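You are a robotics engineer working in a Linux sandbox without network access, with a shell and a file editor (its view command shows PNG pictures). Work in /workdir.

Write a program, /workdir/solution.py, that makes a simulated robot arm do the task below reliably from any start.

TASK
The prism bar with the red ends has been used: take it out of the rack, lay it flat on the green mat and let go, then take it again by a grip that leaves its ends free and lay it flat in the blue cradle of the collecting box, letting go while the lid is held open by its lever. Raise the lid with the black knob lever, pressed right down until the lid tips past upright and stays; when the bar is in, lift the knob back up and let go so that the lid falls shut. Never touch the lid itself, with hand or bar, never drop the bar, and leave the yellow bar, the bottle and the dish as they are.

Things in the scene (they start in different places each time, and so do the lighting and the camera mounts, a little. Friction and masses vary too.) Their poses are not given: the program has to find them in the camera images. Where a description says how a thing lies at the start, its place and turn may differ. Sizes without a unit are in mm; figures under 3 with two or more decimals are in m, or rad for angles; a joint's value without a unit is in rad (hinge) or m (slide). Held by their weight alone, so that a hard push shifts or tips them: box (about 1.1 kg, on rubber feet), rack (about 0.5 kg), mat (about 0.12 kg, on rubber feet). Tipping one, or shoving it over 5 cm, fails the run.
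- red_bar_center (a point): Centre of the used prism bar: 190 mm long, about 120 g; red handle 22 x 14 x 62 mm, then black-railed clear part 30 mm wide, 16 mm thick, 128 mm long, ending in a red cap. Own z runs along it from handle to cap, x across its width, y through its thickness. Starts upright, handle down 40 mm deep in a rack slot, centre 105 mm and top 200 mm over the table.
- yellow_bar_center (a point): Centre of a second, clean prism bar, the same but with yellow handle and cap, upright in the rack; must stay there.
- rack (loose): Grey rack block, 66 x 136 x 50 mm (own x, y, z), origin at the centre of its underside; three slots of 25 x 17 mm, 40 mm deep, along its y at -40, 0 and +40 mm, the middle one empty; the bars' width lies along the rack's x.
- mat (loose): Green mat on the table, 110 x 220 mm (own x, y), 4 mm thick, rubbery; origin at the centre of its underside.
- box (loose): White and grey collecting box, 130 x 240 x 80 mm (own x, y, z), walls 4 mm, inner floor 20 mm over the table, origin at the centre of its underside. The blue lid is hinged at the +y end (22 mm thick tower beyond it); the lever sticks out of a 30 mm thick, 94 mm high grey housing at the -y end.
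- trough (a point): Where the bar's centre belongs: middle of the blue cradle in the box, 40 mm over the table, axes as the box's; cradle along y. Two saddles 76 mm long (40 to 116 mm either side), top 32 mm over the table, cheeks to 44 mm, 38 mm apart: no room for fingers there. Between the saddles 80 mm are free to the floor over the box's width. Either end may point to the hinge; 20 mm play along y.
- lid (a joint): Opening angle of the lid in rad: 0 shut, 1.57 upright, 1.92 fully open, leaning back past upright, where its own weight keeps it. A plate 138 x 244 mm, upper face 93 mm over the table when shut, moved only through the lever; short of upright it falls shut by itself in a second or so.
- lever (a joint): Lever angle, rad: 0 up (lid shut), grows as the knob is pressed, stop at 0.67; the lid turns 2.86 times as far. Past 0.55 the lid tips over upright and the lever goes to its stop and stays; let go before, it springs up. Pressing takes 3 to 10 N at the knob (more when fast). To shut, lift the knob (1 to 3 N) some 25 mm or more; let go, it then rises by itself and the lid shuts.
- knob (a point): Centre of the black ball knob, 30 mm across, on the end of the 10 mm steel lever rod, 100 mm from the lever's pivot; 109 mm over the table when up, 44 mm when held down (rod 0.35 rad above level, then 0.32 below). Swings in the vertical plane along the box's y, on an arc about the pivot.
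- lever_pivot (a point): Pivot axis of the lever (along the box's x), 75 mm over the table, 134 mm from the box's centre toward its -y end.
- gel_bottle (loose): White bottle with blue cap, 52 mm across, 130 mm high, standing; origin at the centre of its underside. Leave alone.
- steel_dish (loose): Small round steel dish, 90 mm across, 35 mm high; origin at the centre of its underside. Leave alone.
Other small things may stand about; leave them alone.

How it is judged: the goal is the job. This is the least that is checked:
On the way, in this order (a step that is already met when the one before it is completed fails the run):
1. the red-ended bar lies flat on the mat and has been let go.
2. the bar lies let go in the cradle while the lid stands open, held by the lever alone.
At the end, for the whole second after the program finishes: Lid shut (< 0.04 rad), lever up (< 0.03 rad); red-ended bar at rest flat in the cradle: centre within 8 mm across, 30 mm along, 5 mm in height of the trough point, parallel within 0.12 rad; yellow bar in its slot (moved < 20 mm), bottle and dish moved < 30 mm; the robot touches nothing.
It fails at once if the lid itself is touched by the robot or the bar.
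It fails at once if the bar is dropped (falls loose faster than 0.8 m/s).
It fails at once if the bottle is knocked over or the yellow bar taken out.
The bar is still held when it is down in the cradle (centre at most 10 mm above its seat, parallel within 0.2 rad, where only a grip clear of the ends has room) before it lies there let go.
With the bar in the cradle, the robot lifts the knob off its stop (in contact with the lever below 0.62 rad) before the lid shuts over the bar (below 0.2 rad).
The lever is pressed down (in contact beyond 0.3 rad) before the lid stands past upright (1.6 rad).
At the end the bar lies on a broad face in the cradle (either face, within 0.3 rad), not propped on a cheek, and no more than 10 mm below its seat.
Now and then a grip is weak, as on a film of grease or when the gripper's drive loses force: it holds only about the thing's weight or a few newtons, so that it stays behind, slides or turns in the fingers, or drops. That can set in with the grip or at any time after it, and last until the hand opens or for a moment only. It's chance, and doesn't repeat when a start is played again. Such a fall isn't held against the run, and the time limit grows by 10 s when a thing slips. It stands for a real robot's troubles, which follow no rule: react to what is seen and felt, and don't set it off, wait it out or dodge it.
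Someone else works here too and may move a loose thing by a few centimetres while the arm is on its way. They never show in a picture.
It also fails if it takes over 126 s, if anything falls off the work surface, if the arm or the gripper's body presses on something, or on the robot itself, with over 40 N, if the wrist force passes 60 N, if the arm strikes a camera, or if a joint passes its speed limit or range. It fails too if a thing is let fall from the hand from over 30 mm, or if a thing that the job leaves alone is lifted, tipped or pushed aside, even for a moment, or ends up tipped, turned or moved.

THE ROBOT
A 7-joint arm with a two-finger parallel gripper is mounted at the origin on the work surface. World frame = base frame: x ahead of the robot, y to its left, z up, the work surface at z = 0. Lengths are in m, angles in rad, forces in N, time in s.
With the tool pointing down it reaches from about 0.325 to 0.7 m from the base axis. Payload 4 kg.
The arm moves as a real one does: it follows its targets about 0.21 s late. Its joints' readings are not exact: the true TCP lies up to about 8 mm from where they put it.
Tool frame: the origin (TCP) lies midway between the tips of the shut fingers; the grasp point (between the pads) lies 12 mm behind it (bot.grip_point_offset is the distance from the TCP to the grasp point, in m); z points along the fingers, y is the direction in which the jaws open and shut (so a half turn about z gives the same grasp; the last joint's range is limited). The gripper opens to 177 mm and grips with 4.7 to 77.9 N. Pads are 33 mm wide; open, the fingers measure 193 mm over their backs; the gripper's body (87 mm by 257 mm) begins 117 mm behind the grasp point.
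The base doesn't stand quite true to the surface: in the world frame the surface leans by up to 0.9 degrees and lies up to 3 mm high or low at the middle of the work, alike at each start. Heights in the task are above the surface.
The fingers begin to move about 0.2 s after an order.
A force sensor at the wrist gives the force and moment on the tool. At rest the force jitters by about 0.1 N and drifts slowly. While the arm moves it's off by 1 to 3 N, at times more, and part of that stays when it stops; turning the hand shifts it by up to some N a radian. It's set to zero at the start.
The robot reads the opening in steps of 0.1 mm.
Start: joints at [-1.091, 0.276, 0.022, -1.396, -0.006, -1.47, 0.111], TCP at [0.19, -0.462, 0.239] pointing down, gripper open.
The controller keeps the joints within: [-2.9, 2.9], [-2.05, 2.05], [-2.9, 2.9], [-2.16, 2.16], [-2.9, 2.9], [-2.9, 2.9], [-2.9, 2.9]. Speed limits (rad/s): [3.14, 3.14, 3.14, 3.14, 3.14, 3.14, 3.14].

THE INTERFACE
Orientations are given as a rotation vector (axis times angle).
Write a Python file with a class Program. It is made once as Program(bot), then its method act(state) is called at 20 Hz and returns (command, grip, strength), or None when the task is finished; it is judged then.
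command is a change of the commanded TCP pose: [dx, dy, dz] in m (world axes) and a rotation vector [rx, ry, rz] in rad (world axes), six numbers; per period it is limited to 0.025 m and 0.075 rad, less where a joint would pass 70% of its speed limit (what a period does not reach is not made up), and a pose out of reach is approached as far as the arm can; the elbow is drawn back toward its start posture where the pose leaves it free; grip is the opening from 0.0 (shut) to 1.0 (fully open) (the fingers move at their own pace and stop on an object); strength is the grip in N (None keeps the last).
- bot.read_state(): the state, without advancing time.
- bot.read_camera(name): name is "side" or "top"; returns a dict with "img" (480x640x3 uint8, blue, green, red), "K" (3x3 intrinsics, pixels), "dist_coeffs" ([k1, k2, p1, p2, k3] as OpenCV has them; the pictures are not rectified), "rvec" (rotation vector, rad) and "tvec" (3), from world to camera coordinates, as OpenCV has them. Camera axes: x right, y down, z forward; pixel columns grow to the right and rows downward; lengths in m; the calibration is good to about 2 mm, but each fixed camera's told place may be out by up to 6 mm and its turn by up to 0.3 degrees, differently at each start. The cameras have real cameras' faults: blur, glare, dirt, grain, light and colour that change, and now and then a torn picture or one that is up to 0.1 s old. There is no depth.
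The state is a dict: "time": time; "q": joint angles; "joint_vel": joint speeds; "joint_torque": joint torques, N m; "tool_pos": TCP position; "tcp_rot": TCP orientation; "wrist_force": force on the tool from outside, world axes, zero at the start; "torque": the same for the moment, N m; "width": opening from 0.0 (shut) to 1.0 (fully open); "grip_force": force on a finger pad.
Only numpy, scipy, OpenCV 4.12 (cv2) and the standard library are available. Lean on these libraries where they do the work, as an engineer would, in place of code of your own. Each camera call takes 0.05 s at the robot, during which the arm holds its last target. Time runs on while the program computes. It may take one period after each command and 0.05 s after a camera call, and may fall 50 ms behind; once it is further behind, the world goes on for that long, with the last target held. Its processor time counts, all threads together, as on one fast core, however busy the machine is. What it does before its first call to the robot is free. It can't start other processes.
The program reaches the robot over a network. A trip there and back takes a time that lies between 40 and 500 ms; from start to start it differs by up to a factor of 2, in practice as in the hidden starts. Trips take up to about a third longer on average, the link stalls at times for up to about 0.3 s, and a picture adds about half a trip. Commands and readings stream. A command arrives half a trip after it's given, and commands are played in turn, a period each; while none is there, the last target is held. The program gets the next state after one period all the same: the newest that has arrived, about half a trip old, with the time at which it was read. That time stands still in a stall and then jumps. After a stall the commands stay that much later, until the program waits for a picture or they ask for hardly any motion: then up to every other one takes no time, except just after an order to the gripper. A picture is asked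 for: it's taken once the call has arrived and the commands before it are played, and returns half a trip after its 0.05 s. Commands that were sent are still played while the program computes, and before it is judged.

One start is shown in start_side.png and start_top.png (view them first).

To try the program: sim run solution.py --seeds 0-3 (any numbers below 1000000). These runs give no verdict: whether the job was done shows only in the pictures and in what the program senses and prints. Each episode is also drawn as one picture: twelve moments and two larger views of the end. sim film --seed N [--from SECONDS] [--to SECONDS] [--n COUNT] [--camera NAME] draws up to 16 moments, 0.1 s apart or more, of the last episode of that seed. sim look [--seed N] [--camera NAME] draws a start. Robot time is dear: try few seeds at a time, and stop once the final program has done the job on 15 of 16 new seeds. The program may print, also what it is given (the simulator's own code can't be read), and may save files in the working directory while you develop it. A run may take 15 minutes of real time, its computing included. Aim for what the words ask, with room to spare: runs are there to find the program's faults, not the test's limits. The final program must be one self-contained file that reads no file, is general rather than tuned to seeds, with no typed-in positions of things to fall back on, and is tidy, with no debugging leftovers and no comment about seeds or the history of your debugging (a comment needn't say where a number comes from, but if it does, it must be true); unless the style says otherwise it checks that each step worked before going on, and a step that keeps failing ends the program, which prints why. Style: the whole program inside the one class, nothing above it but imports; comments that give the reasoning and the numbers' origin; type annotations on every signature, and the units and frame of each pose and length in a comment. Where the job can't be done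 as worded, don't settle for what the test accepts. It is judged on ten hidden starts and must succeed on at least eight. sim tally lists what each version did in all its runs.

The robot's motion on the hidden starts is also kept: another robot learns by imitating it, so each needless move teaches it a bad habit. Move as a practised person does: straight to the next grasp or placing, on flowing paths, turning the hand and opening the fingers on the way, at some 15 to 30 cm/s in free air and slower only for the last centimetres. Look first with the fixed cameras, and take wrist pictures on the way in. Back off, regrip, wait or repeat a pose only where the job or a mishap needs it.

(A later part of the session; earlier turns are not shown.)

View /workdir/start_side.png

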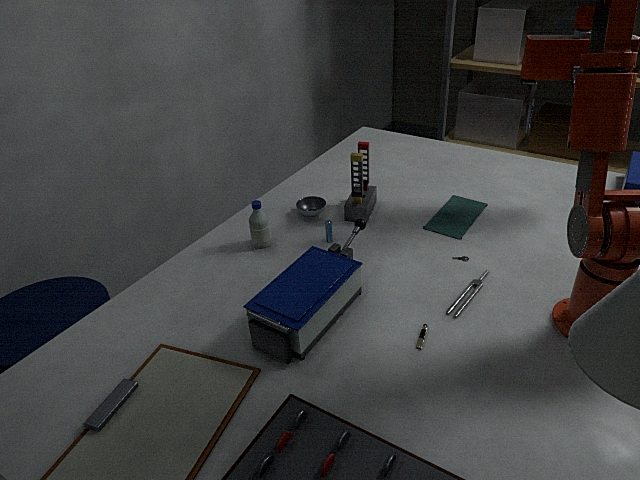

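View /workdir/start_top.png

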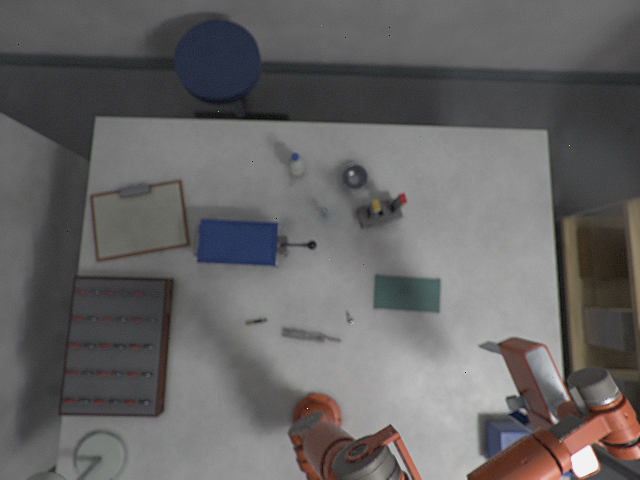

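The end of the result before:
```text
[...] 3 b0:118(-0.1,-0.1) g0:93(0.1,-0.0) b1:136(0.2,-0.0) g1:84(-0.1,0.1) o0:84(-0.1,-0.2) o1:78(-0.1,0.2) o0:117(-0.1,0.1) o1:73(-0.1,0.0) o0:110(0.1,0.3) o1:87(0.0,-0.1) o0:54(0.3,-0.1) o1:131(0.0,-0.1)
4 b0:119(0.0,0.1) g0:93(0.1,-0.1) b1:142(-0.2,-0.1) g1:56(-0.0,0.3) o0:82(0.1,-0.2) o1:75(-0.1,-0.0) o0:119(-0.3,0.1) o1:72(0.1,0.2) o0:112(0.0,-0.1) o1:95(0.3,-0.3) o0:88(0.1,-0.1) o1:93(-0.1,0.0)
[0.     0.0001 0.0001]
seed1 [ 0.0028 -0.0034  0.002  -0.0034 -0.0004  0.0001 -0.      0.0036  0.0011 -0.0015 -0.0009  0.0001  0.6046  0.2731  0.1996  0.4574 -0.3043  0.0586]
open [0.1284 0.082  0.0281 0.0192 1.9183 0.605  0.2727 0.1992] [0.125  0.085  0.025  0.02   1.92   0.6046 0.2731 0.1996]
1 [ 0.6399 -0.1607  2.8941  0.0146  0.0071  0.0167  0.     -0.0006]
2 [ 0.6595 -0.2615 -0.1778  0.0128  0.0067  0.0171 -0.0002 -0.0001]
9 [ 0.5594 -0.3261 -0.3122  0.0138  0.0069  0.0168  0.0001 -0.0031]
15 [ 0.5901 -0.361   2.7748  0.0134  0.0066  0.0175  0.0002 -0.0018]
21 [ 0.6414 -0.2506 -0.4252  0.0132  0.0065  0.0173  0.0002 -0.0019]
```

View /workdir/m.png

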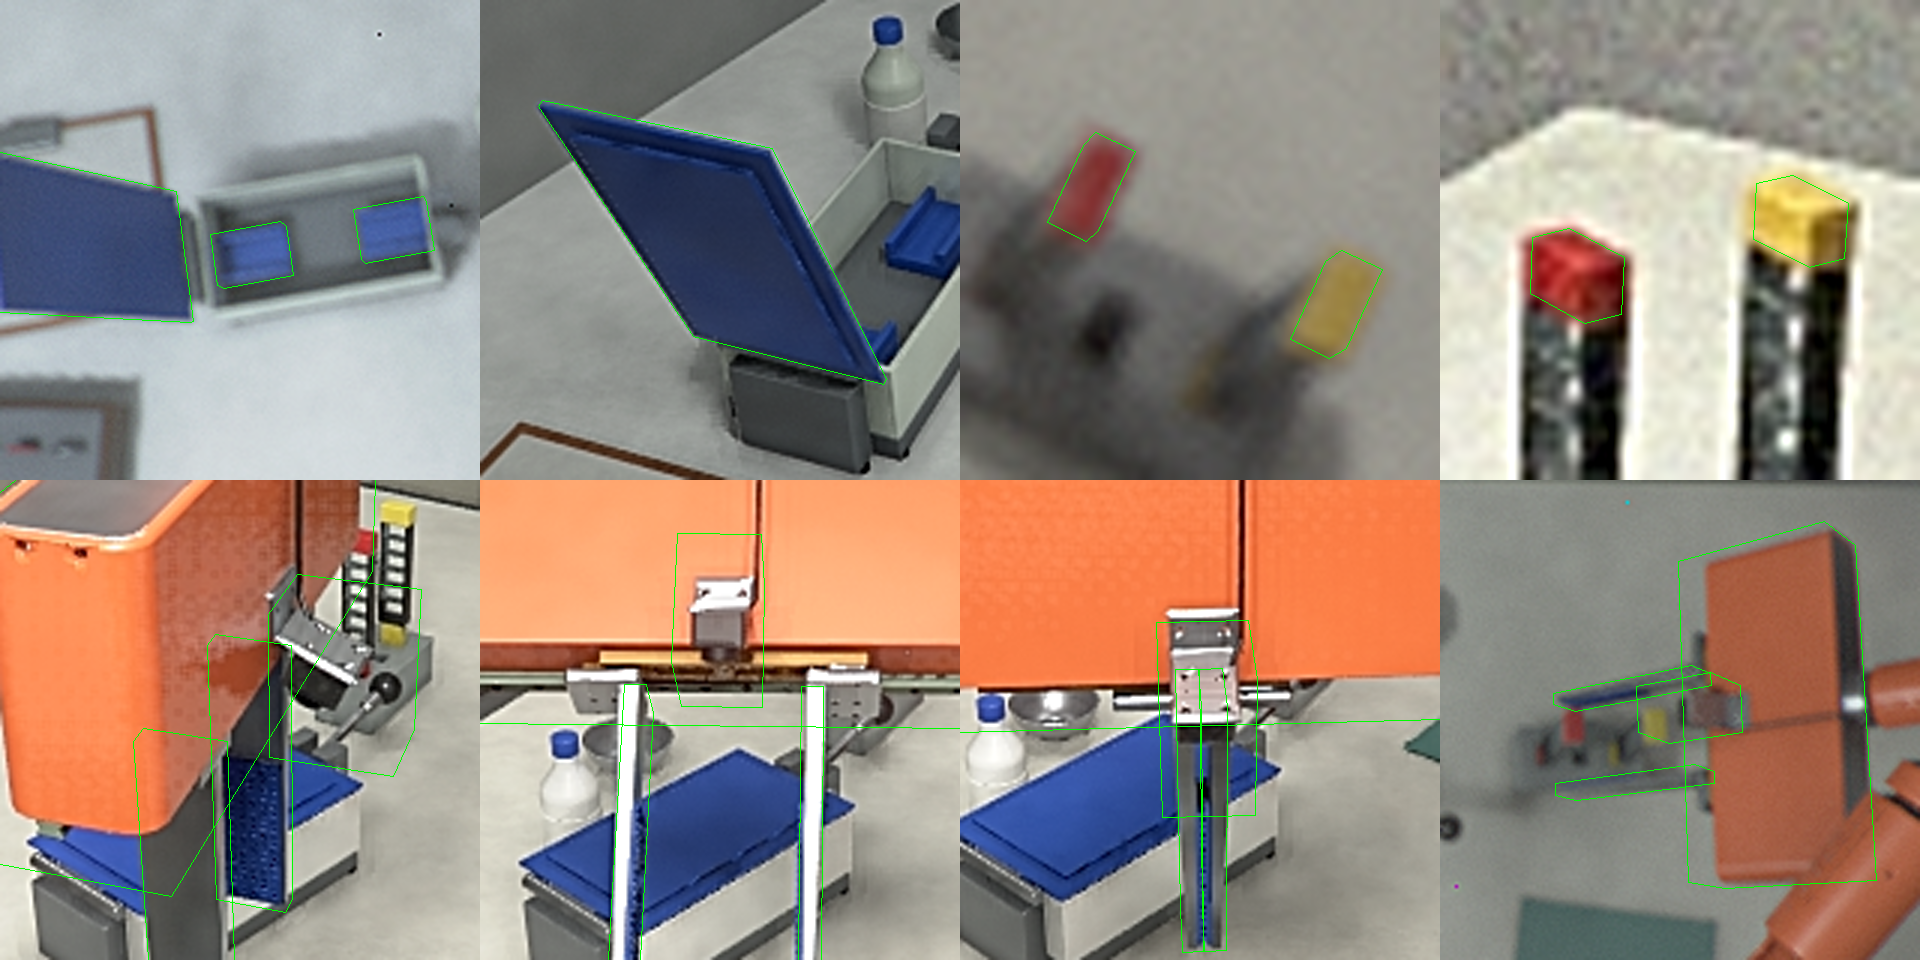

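```bash
cd /workdir; cat > solution.py <<'E'
import itertools
from collections import Counter
from collections.abc import Callable, Generator, Sequence
from dataclasses import dataclass
from typing import Any

import cv2
import numpy as np
from scipy.optimize import least_squares
from scipy.spatial.transform import Rotation


class Program:
    """Rack -> mat -> press the knob -> mat -> cradle -> lift the knob.

    Lengths are in m, angles in rad, forces in N and image measures in pixels (px).

    Table frame: the world frame, leaned so that the work surface is z = 0. Everything is
        in this frame unless a comment names another.
    Place: (x, y, yaw) of a thing's own frame in the table frame.
    Hand frame: origin at the TCP, x along the jaws' travel, z back along the fingers,
        y toward the side that carries the camera bracket.
    Pose: (x, y, z, yaw, lean, opening): the TCP in the table frame, the hand's turn about
        the vertical, its lean about the jaws' axis toward its own +y, and the jaws' gap.
    Bar frame: origin at the bar's centre, x across, y toward the cap, z through it.
    Hold: (y, z, turn): the held bar's centre in the hand frame and its turn about x.

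    The arm is stiff (5 to 16 N/mm, measured) and a force is felt over half a second after
    the command that caused it, so the hand cannot feel its way. It goes by sight instead:
    before each contact it looks again, and corrects the cameras on the outline of its own
    housing in that same picture. Force only serves as a guard.
    """

    Command = tuple[np.ndarray, float, float]
    Steps = Generator[Command, None, Any]
    Parts = list[tuple[str, np.ndarray]]  # convex solids: colour and corners (n x 3)

    class Mishap(Exception):
        """A step did not work; the message says what was seen or felt."""

    @dataclass
    class View:
        """One picture, ready for measuring."""

        name: str
        intrinsics: np.ndarray  # 3 x 3, px
        distortion: np.ndarray
        turn: np.ndarray  # as told: rotation matrix from table frame to camera frame
        centre: np.ndarray  # as told: the camera's position, m, table frame
        colours: dict[str, np.ndarray]  # strength of each colour, 0 on anything grey
        free: np.ndarray  # 1 where the robot is not in the way

    # Arm geometry, fitted to the robot's joint and TCP readings: each joint's axis and the
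    # link after it (m, that joint's frame).
    AXES = np.array([[0, 0, 1], [0, 1, 0], [0, 0, 1], [0, -1, 0], [0, 0, 1], [0, -1, 0], [0, 0, 1]])
    LINKS = np.array([[0, 0.0656, 0.2339], [0, 0, 0.4486], [0, -0.0657, 0], [0, 0, 0.3753],
                      [0, -0.0526, 0], [0, 0, 0.3888], [0, 0, 0]])
    # Calibration of this robot on this table, from pictures of the hand and touches of the
    # surface (which it fits within 0.4 mm): true minus read joint angles (rad), and the
    # table frame's turn (rad) and origin (m) in the world frame.
    JOINT_OFFSETS = np.array([-0.0061, -0.0022, -0.0032, 0.0001, -0.0009, 0.0012, -0.0066])
    TABLE_TURN = Rotation.from_rotvec([-0.0008, -0.0064, 0.0]).as_matrix()
    TABLE_ORIGIN = np.array([0.0, 0.0, -0.0046])
    TOOL_IN_HAND = np.array([[0.0, -1, 0], [-1, 0, 0], [0, 0, -1]])  # columns: the tool's axes

    # Sizes from the task (m); heights are over the table.
    STROKE = 0.177
    PAD_HALF = 0.0165
    BAR_HALF = np.array([0.015, 0.095, 0.008])  # bar frame
    BAR_CENTRE_IN_RACK = 0.105
    SLOT_SPACING, SLOT_DEPTH = 0.040, 0.040
    MAT_HALF, MAT_TOP = np.array([0.055, 0.110]), 0.004
    SADDLE_TOP, CHEEK_TOP = 0.032, 0.044
    PIVOT = np.array([0.0, -0.134, 0.075])  # box frame
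    LEVER_LENGTH, KNOB_RADIUS = 0.100, 0.015
    LEVER_RISE, LEVER_STOP, LID_OPEN = 0.35, 0.67, 1.92  # rad
    HINGE = np.array([0.0, 0.128, 0.082])  # m, box frame; measured in pictures

    PERIOD = 0.05  # s
    FAST, NEAR, SLOW = 0.28, 0.14, 0.04  # m/s: in free air, close to things, into contact
    TURN_RATE = 0.9  # rad/s, well under the 1.5 allowed
    TIP_GAP = 0.0025  # m that the fingertips stay short of the face the bar is laid on
    GRIP_OPENING = 0.060  # m: 15 mm of room on each side of the bar
    # Grips (N). The first may be far from the bar's centre and must bear its moment. The
    # second is light, so that a bar that meets a cheek slides in the pads before the force
    # grows large. The knob must be able to turn between the pads.
    FIRM, LIGHT, GENTLE = 40.0, 14.0, 6.0
    TRIES = 3  # of each step

    # Least strength that counts as a colour, as a share of the table's brightness: about
    # a third of what the things show.
    COLOUR_FLOOR = {"red": 0.13, "yellow": 0.14, "green": 0.055, "blue": 0.11, "orange": 0.09}

    # ------------------------------------------------------------------ the job

    def __init__(self, bot: Any) -> None:
        self.bot = bot
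        self.state = bot.read_state()
        self.pose = self._measured_pose()  # the pose last asked for
        # The controller's target, and what must be added to a true pose to get its reading
        # (m and rotation vector, world frame).
        self.target_pos = np.array(self.state["tool_pos"])
        self.target_rot = Rotation.from_rotvec(self.state["tcp_rot"])
        self.misreading = self._misreading()
        self.strength = self.LIGHT
        # Each camera's correction (shift in m, turn in rad; table frame) and the measured
        # outlines of the hand that it rests on.
        self.corrections = {"top": np.zeros(6), "side": np.zeros(6)}
        self.sightings: dict[str, list[tuple[np.ndarray, ...]]] = {"top": [], "side": []}
        self.places: dict[str, np.ndarray] = {}
        self.hold: np.ndarray | None = None
        self.held_width = 0.0  # m
        self.bar_rest = self.MAT_TOP  # m: height of what the lying bar rests on
        self.in_rack = True
        self.laid = self.lid_open = self.stowed = self.done = False
        self.steps = self._run()

    def act(self, state: dict[str, Any]) -> Command | None:
        self.state = state
        return next(self.steps, None)

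    def _run(self) -> Steps:
        """Do whichever step is due until the job is done or one of them keeps failing."""
        failures: Counter[str] = Counter()
        lost_track = False
        while not self.done:
            step = self._due_step()
            try:
                if lost_track:
                    yield from self._recover()
                    lost_track = False
                else:
                    yield from step()
            except self.Mishap as mishap:
                name = step.__name__.strip("_").replace("_", " ")
                print(f"{self.state['time']:.1f} s, {name}: {mishap}")
                failures[name] += 1
                if failures[name] >= self.TRIES:
                    print(f"Giving up: '{name}' failed {self.TRIES} times.")
                    return
                lost_track = bool(self.places)
        print("Done: the bar lies in the cradle and the lid is shut.")

    def _due_step(self) -> Callable[[], Steps]:
        if not self.places:
            return self._survey
        if not self.laid:
            return self._lay_on_mat
        if not self.stowed:
            return self._lay_in_cradle if self.lid_open else self._open_lid
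        return self._shut_lid

    def _survey(self) -> Steps:
        """Find everything, anywhere in the arm's reach, before moving."""
        view = self._picture("top")
        found = {}
        for name, turns in (("box", np.pi), ("mat", np.pi), ("rack", 2 * np.pi)):
            found[name] = self._find(view, self._parts(name), turns)
            if found[name] is None:
                raise self.Mishap(f"the {name} is not to be seen")
        # The bottle's cap has the lid's colour, so the lid is blanked out first.
        lid = self._put(self._parts("box")[0][1] * [1.1, 1.06, 1], found["box"])
        cv2.fillConvexPoly(view.free, self._polygon(view, lid), 0)
        bottle = self._find(view, self._parts("bottle"), 0.0)
        self.places = found if bottle is None else {**found, "bottle": bottle}
        yield self._command()

    def _lay_on_mat(self) -> Steps:
        if self.hold is None:
            yield from self._take_from_rack() if self.in_rack else self._take_lying_bar()
        # Stop high enough that a bar which has swung down in the fingers still hangs free.
        drop = np.hypot(*self.hold[:2]) + self.BAR_HALF[1]
        hover = self._plan_laying(self.hold[None])[0][0]
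        hover[2] = self.MAT_TOP + drop + 0.02
        yield from self._travel(hover)
        views = yield from self._look("top")
        self._track(views, "mat")
        self._check_hold(views)
        goal = self._plan_laying(self.hold[None])[0][0]
        yield from self._lower_onto_mat(goal)
        self.places["bar"] = self._held_place()
        self.bar_rest = self.MAT_TOP
        yield from self._release(self.GRIP_OPENING)
        self.laid = True

    def _take_from_rack(self) -> Steps:
        grasp, _ = self._plan_rack_grasp()
        yield from self._travel(self._backed_off(grasp, 0.06))
        views = yield from self._look("side", "top")
        self._track(views, "rack")
        grasp, hold = self._plan_rack_grasp()
        yield from self._approach(grasp)
        yield from self._grip(self.FIRM, hold)
        # Straight up, and no sideways move before the bar is seen to have come along: one
        # left in its slot by a weak grip would pull the rack over.
        yield from self._move([self._raised(grasp, self.SLOT_DEPTH + 0.02)], [self.NEAR])
        views = yield from self._look("top")
        self._check_hold(views)
        lift = self._held_corners()[:, 2].min() - (self.BAR_CENTRE_IN_RACK - self.BAR_HALF[1])
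        if lift < self.SLOT_DEPTH + 0.005:
            yield from self._move([self._raised(self.pose, -max(lift - 0.002, 0))], [self.SLOW])
            yield from self._release(self.GRIP_OPENING)
            raise self.Mishap("the bar stayed behind in its slot")
        self.in_rack = False

    def _take_lying_bar(self) -> Steps:
        """Grip the lying bar by its middle, which leaves both ends free."""
        grasp, _ = self._plan_middle_grasp()
        yield from self._travel(self._backed_off(grasp, 0.06))
        views = yield from self._look("top")
        if self.lid_open:
            self._track(views, "box", complaint="the lid does not stand open")
        self._track(views, "bar")
        grasp, hold = self._plan_middle_grasp()
        yield from self._approach(grasp)
        yield from self._grip(self.LIGHT, hold)

    def _lower_onto_mat(self, goal: np.ndarray) -> Steps:
        """Lower the held bar to the pose goal, pivoting it flat if it hangs."""
        droop = self._droop(goal, self.hold)
        if abs(droop) < 0.2:  # the mat levels this much by itself
            yield from self._approach(goal, guard=30.0)
            return
        # Stand the low end on the mat and bring the hand down on an arc about it. The arc
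        # is a little short so that the end stays pressed on and the bar turns in the pads.
        along = self._frames(goal * [1, 1, 1, 1, 0, 1])[:, 1]
        reach = self._grip_point(goal)[2] - self._held_corners(goal)[:, 2].min()
        radius = reach / abs(np.sin(droop)) - 0.008
        angles = np.linspace(abs(droop), 0, 12)[:, None]
        arc = np.tile(goal, (len(angles), 1))
        arc[:, :3] += radius * (np.sign(droop) * (np.cos(angles) - 1) * along + np.sin(angles) * [0, 0, 1])
        self.strength = self.GENTLE
        yield from self._approach(arc[0], guard=30.0)
        yield from self._follow(arc, 0.08, guard=30.0)

    def _open_lid(self) -> Steps:
        """Press the knob down with the shut fingertips."""
        yield from self._travel(self._backed_off(self._plan_press()[0], 0.025))
        views = yield from self._look("top")
        self._track(views, "box")
        self._track(views, "mat", complaint=None)
        self._track(views, "bar")
        if not self._bar_on_mat():
            self.laid = False
            raise self.Mishap("the bar does not lie on the mat")
        yield from self._follow(np.vstack([self.pose, self._plan_press()]), 0.05, guard=25.0)
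        self.lid_open = True  # the next picture checks it

    def _lay_in_cradle(self) -> Steps:
        yield from self._take_lying_bar()
        # Look from above the lever housing (94 mm) and short of the cradle, where the bar is
        # well away from the lid even if the box has been moved meanwhile.
        yield from self._travel(self._bar_pose(self.places["box"], 0.115, along=-0.06))
        views = yield from self._look("side", "top")
        self._track(views, "box", complaint="the lid does not stand open")
        if self._check_hold(views):
            self.laid = False
            raise self.Mishap("the bar has moved in the fingers")
        above, entry, seat = (self._bar_pose(self.places["box"], height) for height in
                              (0.105, self.CHEEK_TOP + 0.003, self.SADDLE_TOP + 0.001))
        rest = self._force()
        yield from self._move([above, entry, seat], [self.NEAR, self.NEAR, 0.025], [0.008, 0.008])
        yield from self._settle()
        # The bar ends a millimetre over its seat. On a cheek it has been pushed 11 mm
        # through the pads, which takes far more than this.
        if (self._force() - rest)[2] > 0.7 * self.LIGHT:
            self.laid = False
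            yield from self._move([above], [self.NEAR])
            raise self.Mishap("the bar did not go down into the cradle")
        self.places["bar"] = self._held_place()
        self.bar_rest = self.SADDLE_TOP
        yield from self._release(0.048)
        self.stowed = True

    def _shut_lid(self) -> Steps:
        """Lift the knob past the lid's tipping point and let go."""
        hover = self._plan_lift()[0]
        hover = self._backed_off(hover, 0.11 - hover[2])
        yield from self._travel(hover)
        views = yield from self._look("top")
        self._track(views, "box", complaint="the lid does not stand open")
        self._track(views, "bar")
        if not self._bar_in_cradle():
            self.stowed = False
            raise self.Mishap("the bar does not lie in the cradle")
        arc = self._plan_lift()
        yield from self._approach(arc[0])
        yield from self._grip(self.GENTLE, None)
        yield from self._follow(arc * [1, 1, 1, 1, 1, 0], 0.035, guard=12.0)
        yield from self._release(self.GRIP_OPENING)
        # Rise clear of the knob, which comes up between the fingers, while the lid falls.
        yield from self._move([self._raised(self.pose, 0.16 - self.pose[2])], [self.NEAR])
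        self.lid_open = False
        for _ in range(2):  # a slow lid gets a second look
            views = yield from self._look("side")
            if self._lid_is_shut(views[0]):
                self.done = True
                return
        self.lid_open = True
        raise self.Mishap("the lid did not fall shut")

    def _recover(self) -> Steps:
        """After a mishap, find out how things stand, so that the right step comes next."""
        if self.hold is not None:
            self.laid = False  # the bar goes to the mat for a new grip
            return
        # Opening the hand also ends a weak grip.
        clear = self._raised(self.pose, max(0.02, 0.15 - self.pose[2]))
        clear[5] = self.GRIP_OPENING
        yield from self._move([clear], [self.NEAR])
        views = yield from self._look("top")
        if not self._take_stock(views):
            # The arm may be hiding things: look again from beside the work.
            side = np.sign(self.pose[1] - 0.1)
            yield from self._travel(np.array([0.30, 0.1 + 0.5 * side, 0.25, 0, 0, self.GRIP_OPENING]))
            views = yield from self._look("top")
            if not self._take_stock(views):
                raise self.Mishap("the bar or the box is not to be seen")

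    def _take_stock(self, views: list[View]) -> bool:
        """Set the state of the job from the picture; False if it does not show enough."""
        self._track(views, "mat", complaint=None)
        if not self._track(views, "box", complaint=None):
            self.lid_open = not self.lid_open
            if not self._track(views, "box", complaint=None):
                self.lid_open = not self.lid_open
                return False
        if self.stowed and not self.lid_open:
            self.done = self._lid_is_shut(self._picture("side"))
            return self.done
        if self.in_rack and self._track(views, "rack", complaint=None):
            return True
        self.bar_rest = 0.0
        place = self._find(views[-1], self._parts("bar"), 2 * np.pi)
        if place is None:
            return False
        self.in_rack = False
        self.places["bar"] = place
        if np.all(np.abs(self._seen_from(self.places["box"], place)[:2]) < [0.06, 0.115]):
            self.bar_rest = self.SADDLE_TOP
        elif np.all(np.abs(self._seen_from(self.places["mat"], place)[:2]) < self.MAT_HALF):
            self.bar_rest = self.MAT_TOP
        self._track(views, "bar", complaint=None)
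        # A bar that fell has not been laid: it is taken up and put where it belongs.
        self.stowed = self.stowed and self._bar_in_cradle()
        return True

    def _bar_on_mat(self) -> bool:
        ends = self._put(np.array([[0, -0.08, 0], [0, 0.08, 0]]), self.places["bar"])
        return all(np.all(np.abs(self._seen_from(self.places["mat"], end)[:2]) < self.MAT_HALF)
                   for end in ends)

    def _bar_in_cradle(self) -> bool:
        """Within the play that the cradle leaves (4 and 20 mm) plus the camera's error."""
        across, along, turn = self._seen_from(self.places["box"], self.places["bar"])
        return abs(across) < 0.007 and abs(along) < 0.025 and abs(np.sin(turn)) < 0.08

    # ------------------------------------------------------------------ choosing poses

    def _plan_rack_grasp(self) -> tuple[np.ndarray, np.ndarray]:
        """Pose and hold for taking the upright bar by its rails.

        The bar must turn a quarter turn to lie flat, so the hand leans one way at the rack
        and the other way at the mat. Best is a grip at the centre, where a weak grip cannot
        swing, and a small lean at the mat, where the pads then cover more of the bar.
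        """
        yaw = self._hand_yaw(self.places["rack"])
        bar = self._put(np.array([[0, self.SLOT_SPACING, self.BAR_CENTRE_IN_RACK]]), self.places["rack"])[0]
        side, lean, rise = self._grid([-1, 1], np.arange(0.6, 1.25, 0.075), np.arange(-0.008, 0.08, 0.012))
        # The leading corner of the pads stops just short of the face that will lie below.
        offset = side * (self.TIP_GAP + self.PAD_HALF * np.cos(lean) - self.BAR_HALF[2])
        poses = self._poses(bar[0] - offset * np.sin(yaw), bar[1] + offset * np.cos(yaw), bar[2] + rise,
                            yaw, side * lean, self.GRIP_OPENING)
        centres = np.einsum("nji,nj->ni", self._frames(poses), bar - poses[:, :3])
        holds = np.c_[centres[:, 1:], np.pi / 2 + side * lean]
        obstacles = self._obstacles(skip="bar")
        room = np.min([self._clearance(poses * [1, 1, 1, 1, 1, 0.5], obstacles, floor=0.075),
                       self._clearance(self._backed_off(poses, 0.06), obstacles),
                       self._clearance(self._raised(poses, 0.06), obstacles)], axis=0)
        cost = self._crowding(room) + 6 * np.abs(rise + 0.008) + np.abs(lean - 1.05)
        best = np.argsort(cost)[:16]
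        best = best[np.argmin(cost[best] + self._plan_laying(holds[best])[1])]
        return poses[best], holds[best]

    def _plan_laying(self, holds: np.ndarray) -> tuple[np.ndarray, np.ndarray]:
        """For each hold, the best pose for letting go on the mat, and its cost."""
        mat = self.places["mat"]
        across, turn = self._grid(np.linspace(-0.032, 0.032, 5), np.linspace(-0.3, 0.3, 5))
        fits = np.abs(across) + self.BAR_HALF[1] * np.abs(turn) < self.MAT_HALF[0] - self.BAR_HALF[0] - 0.006
        across, turn = across[fits], turn[fits]
        spots = self._put(np.c_[across, 0 * across, 0 * across], mat)
        obstacles = self._obstacles(skip="bar")
        poses, costs = [], []
        for hold in holds:
            # A bar that hangs too steeply for the hand to level it is pivoted flat later.
            flat = np.pi * np.round(hold[2] / np.pi) if self.hold is None else self.flat_turn
            lean = np.clip(hold[2] - flat, -1.0, 1.0) if self.hold is None else self.flat_lean
            yaw = self._hand_yaw(mat) + turn
            centre = hold[0] * np.cos(hold[2]) + hold[1] * np.sin(hold[2])  # along the bar from the TCP
            back = centre * np.cos(flat)
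            height = self.MAT_TOP + self.TIP_GAP + 0.001 + self.PAD_HALF * abs(np.sin(lean))
            options = self._poses(spots[:, 0] + back * np.sin(yaw), spots[:, 1] - back * np.cos(yaw),
                                  height, yaw, lean, self.GRIP_OPENING)
            room = np.minimum(self._clearance(options, obstacles, floor=0.03),
                              self._clearance(self._raised(options, 0.1), obstacles))
            cost = self._crowding(room) + 5 * np.abs(across) + 0.7 * np.abs(turn)
            poses.append(options[np.argmin(cost)] * [1, 1, 1, 1, 1, 0])
            costs.append(cost.min())
        return np.array(poses), np.array(costs)
E
```

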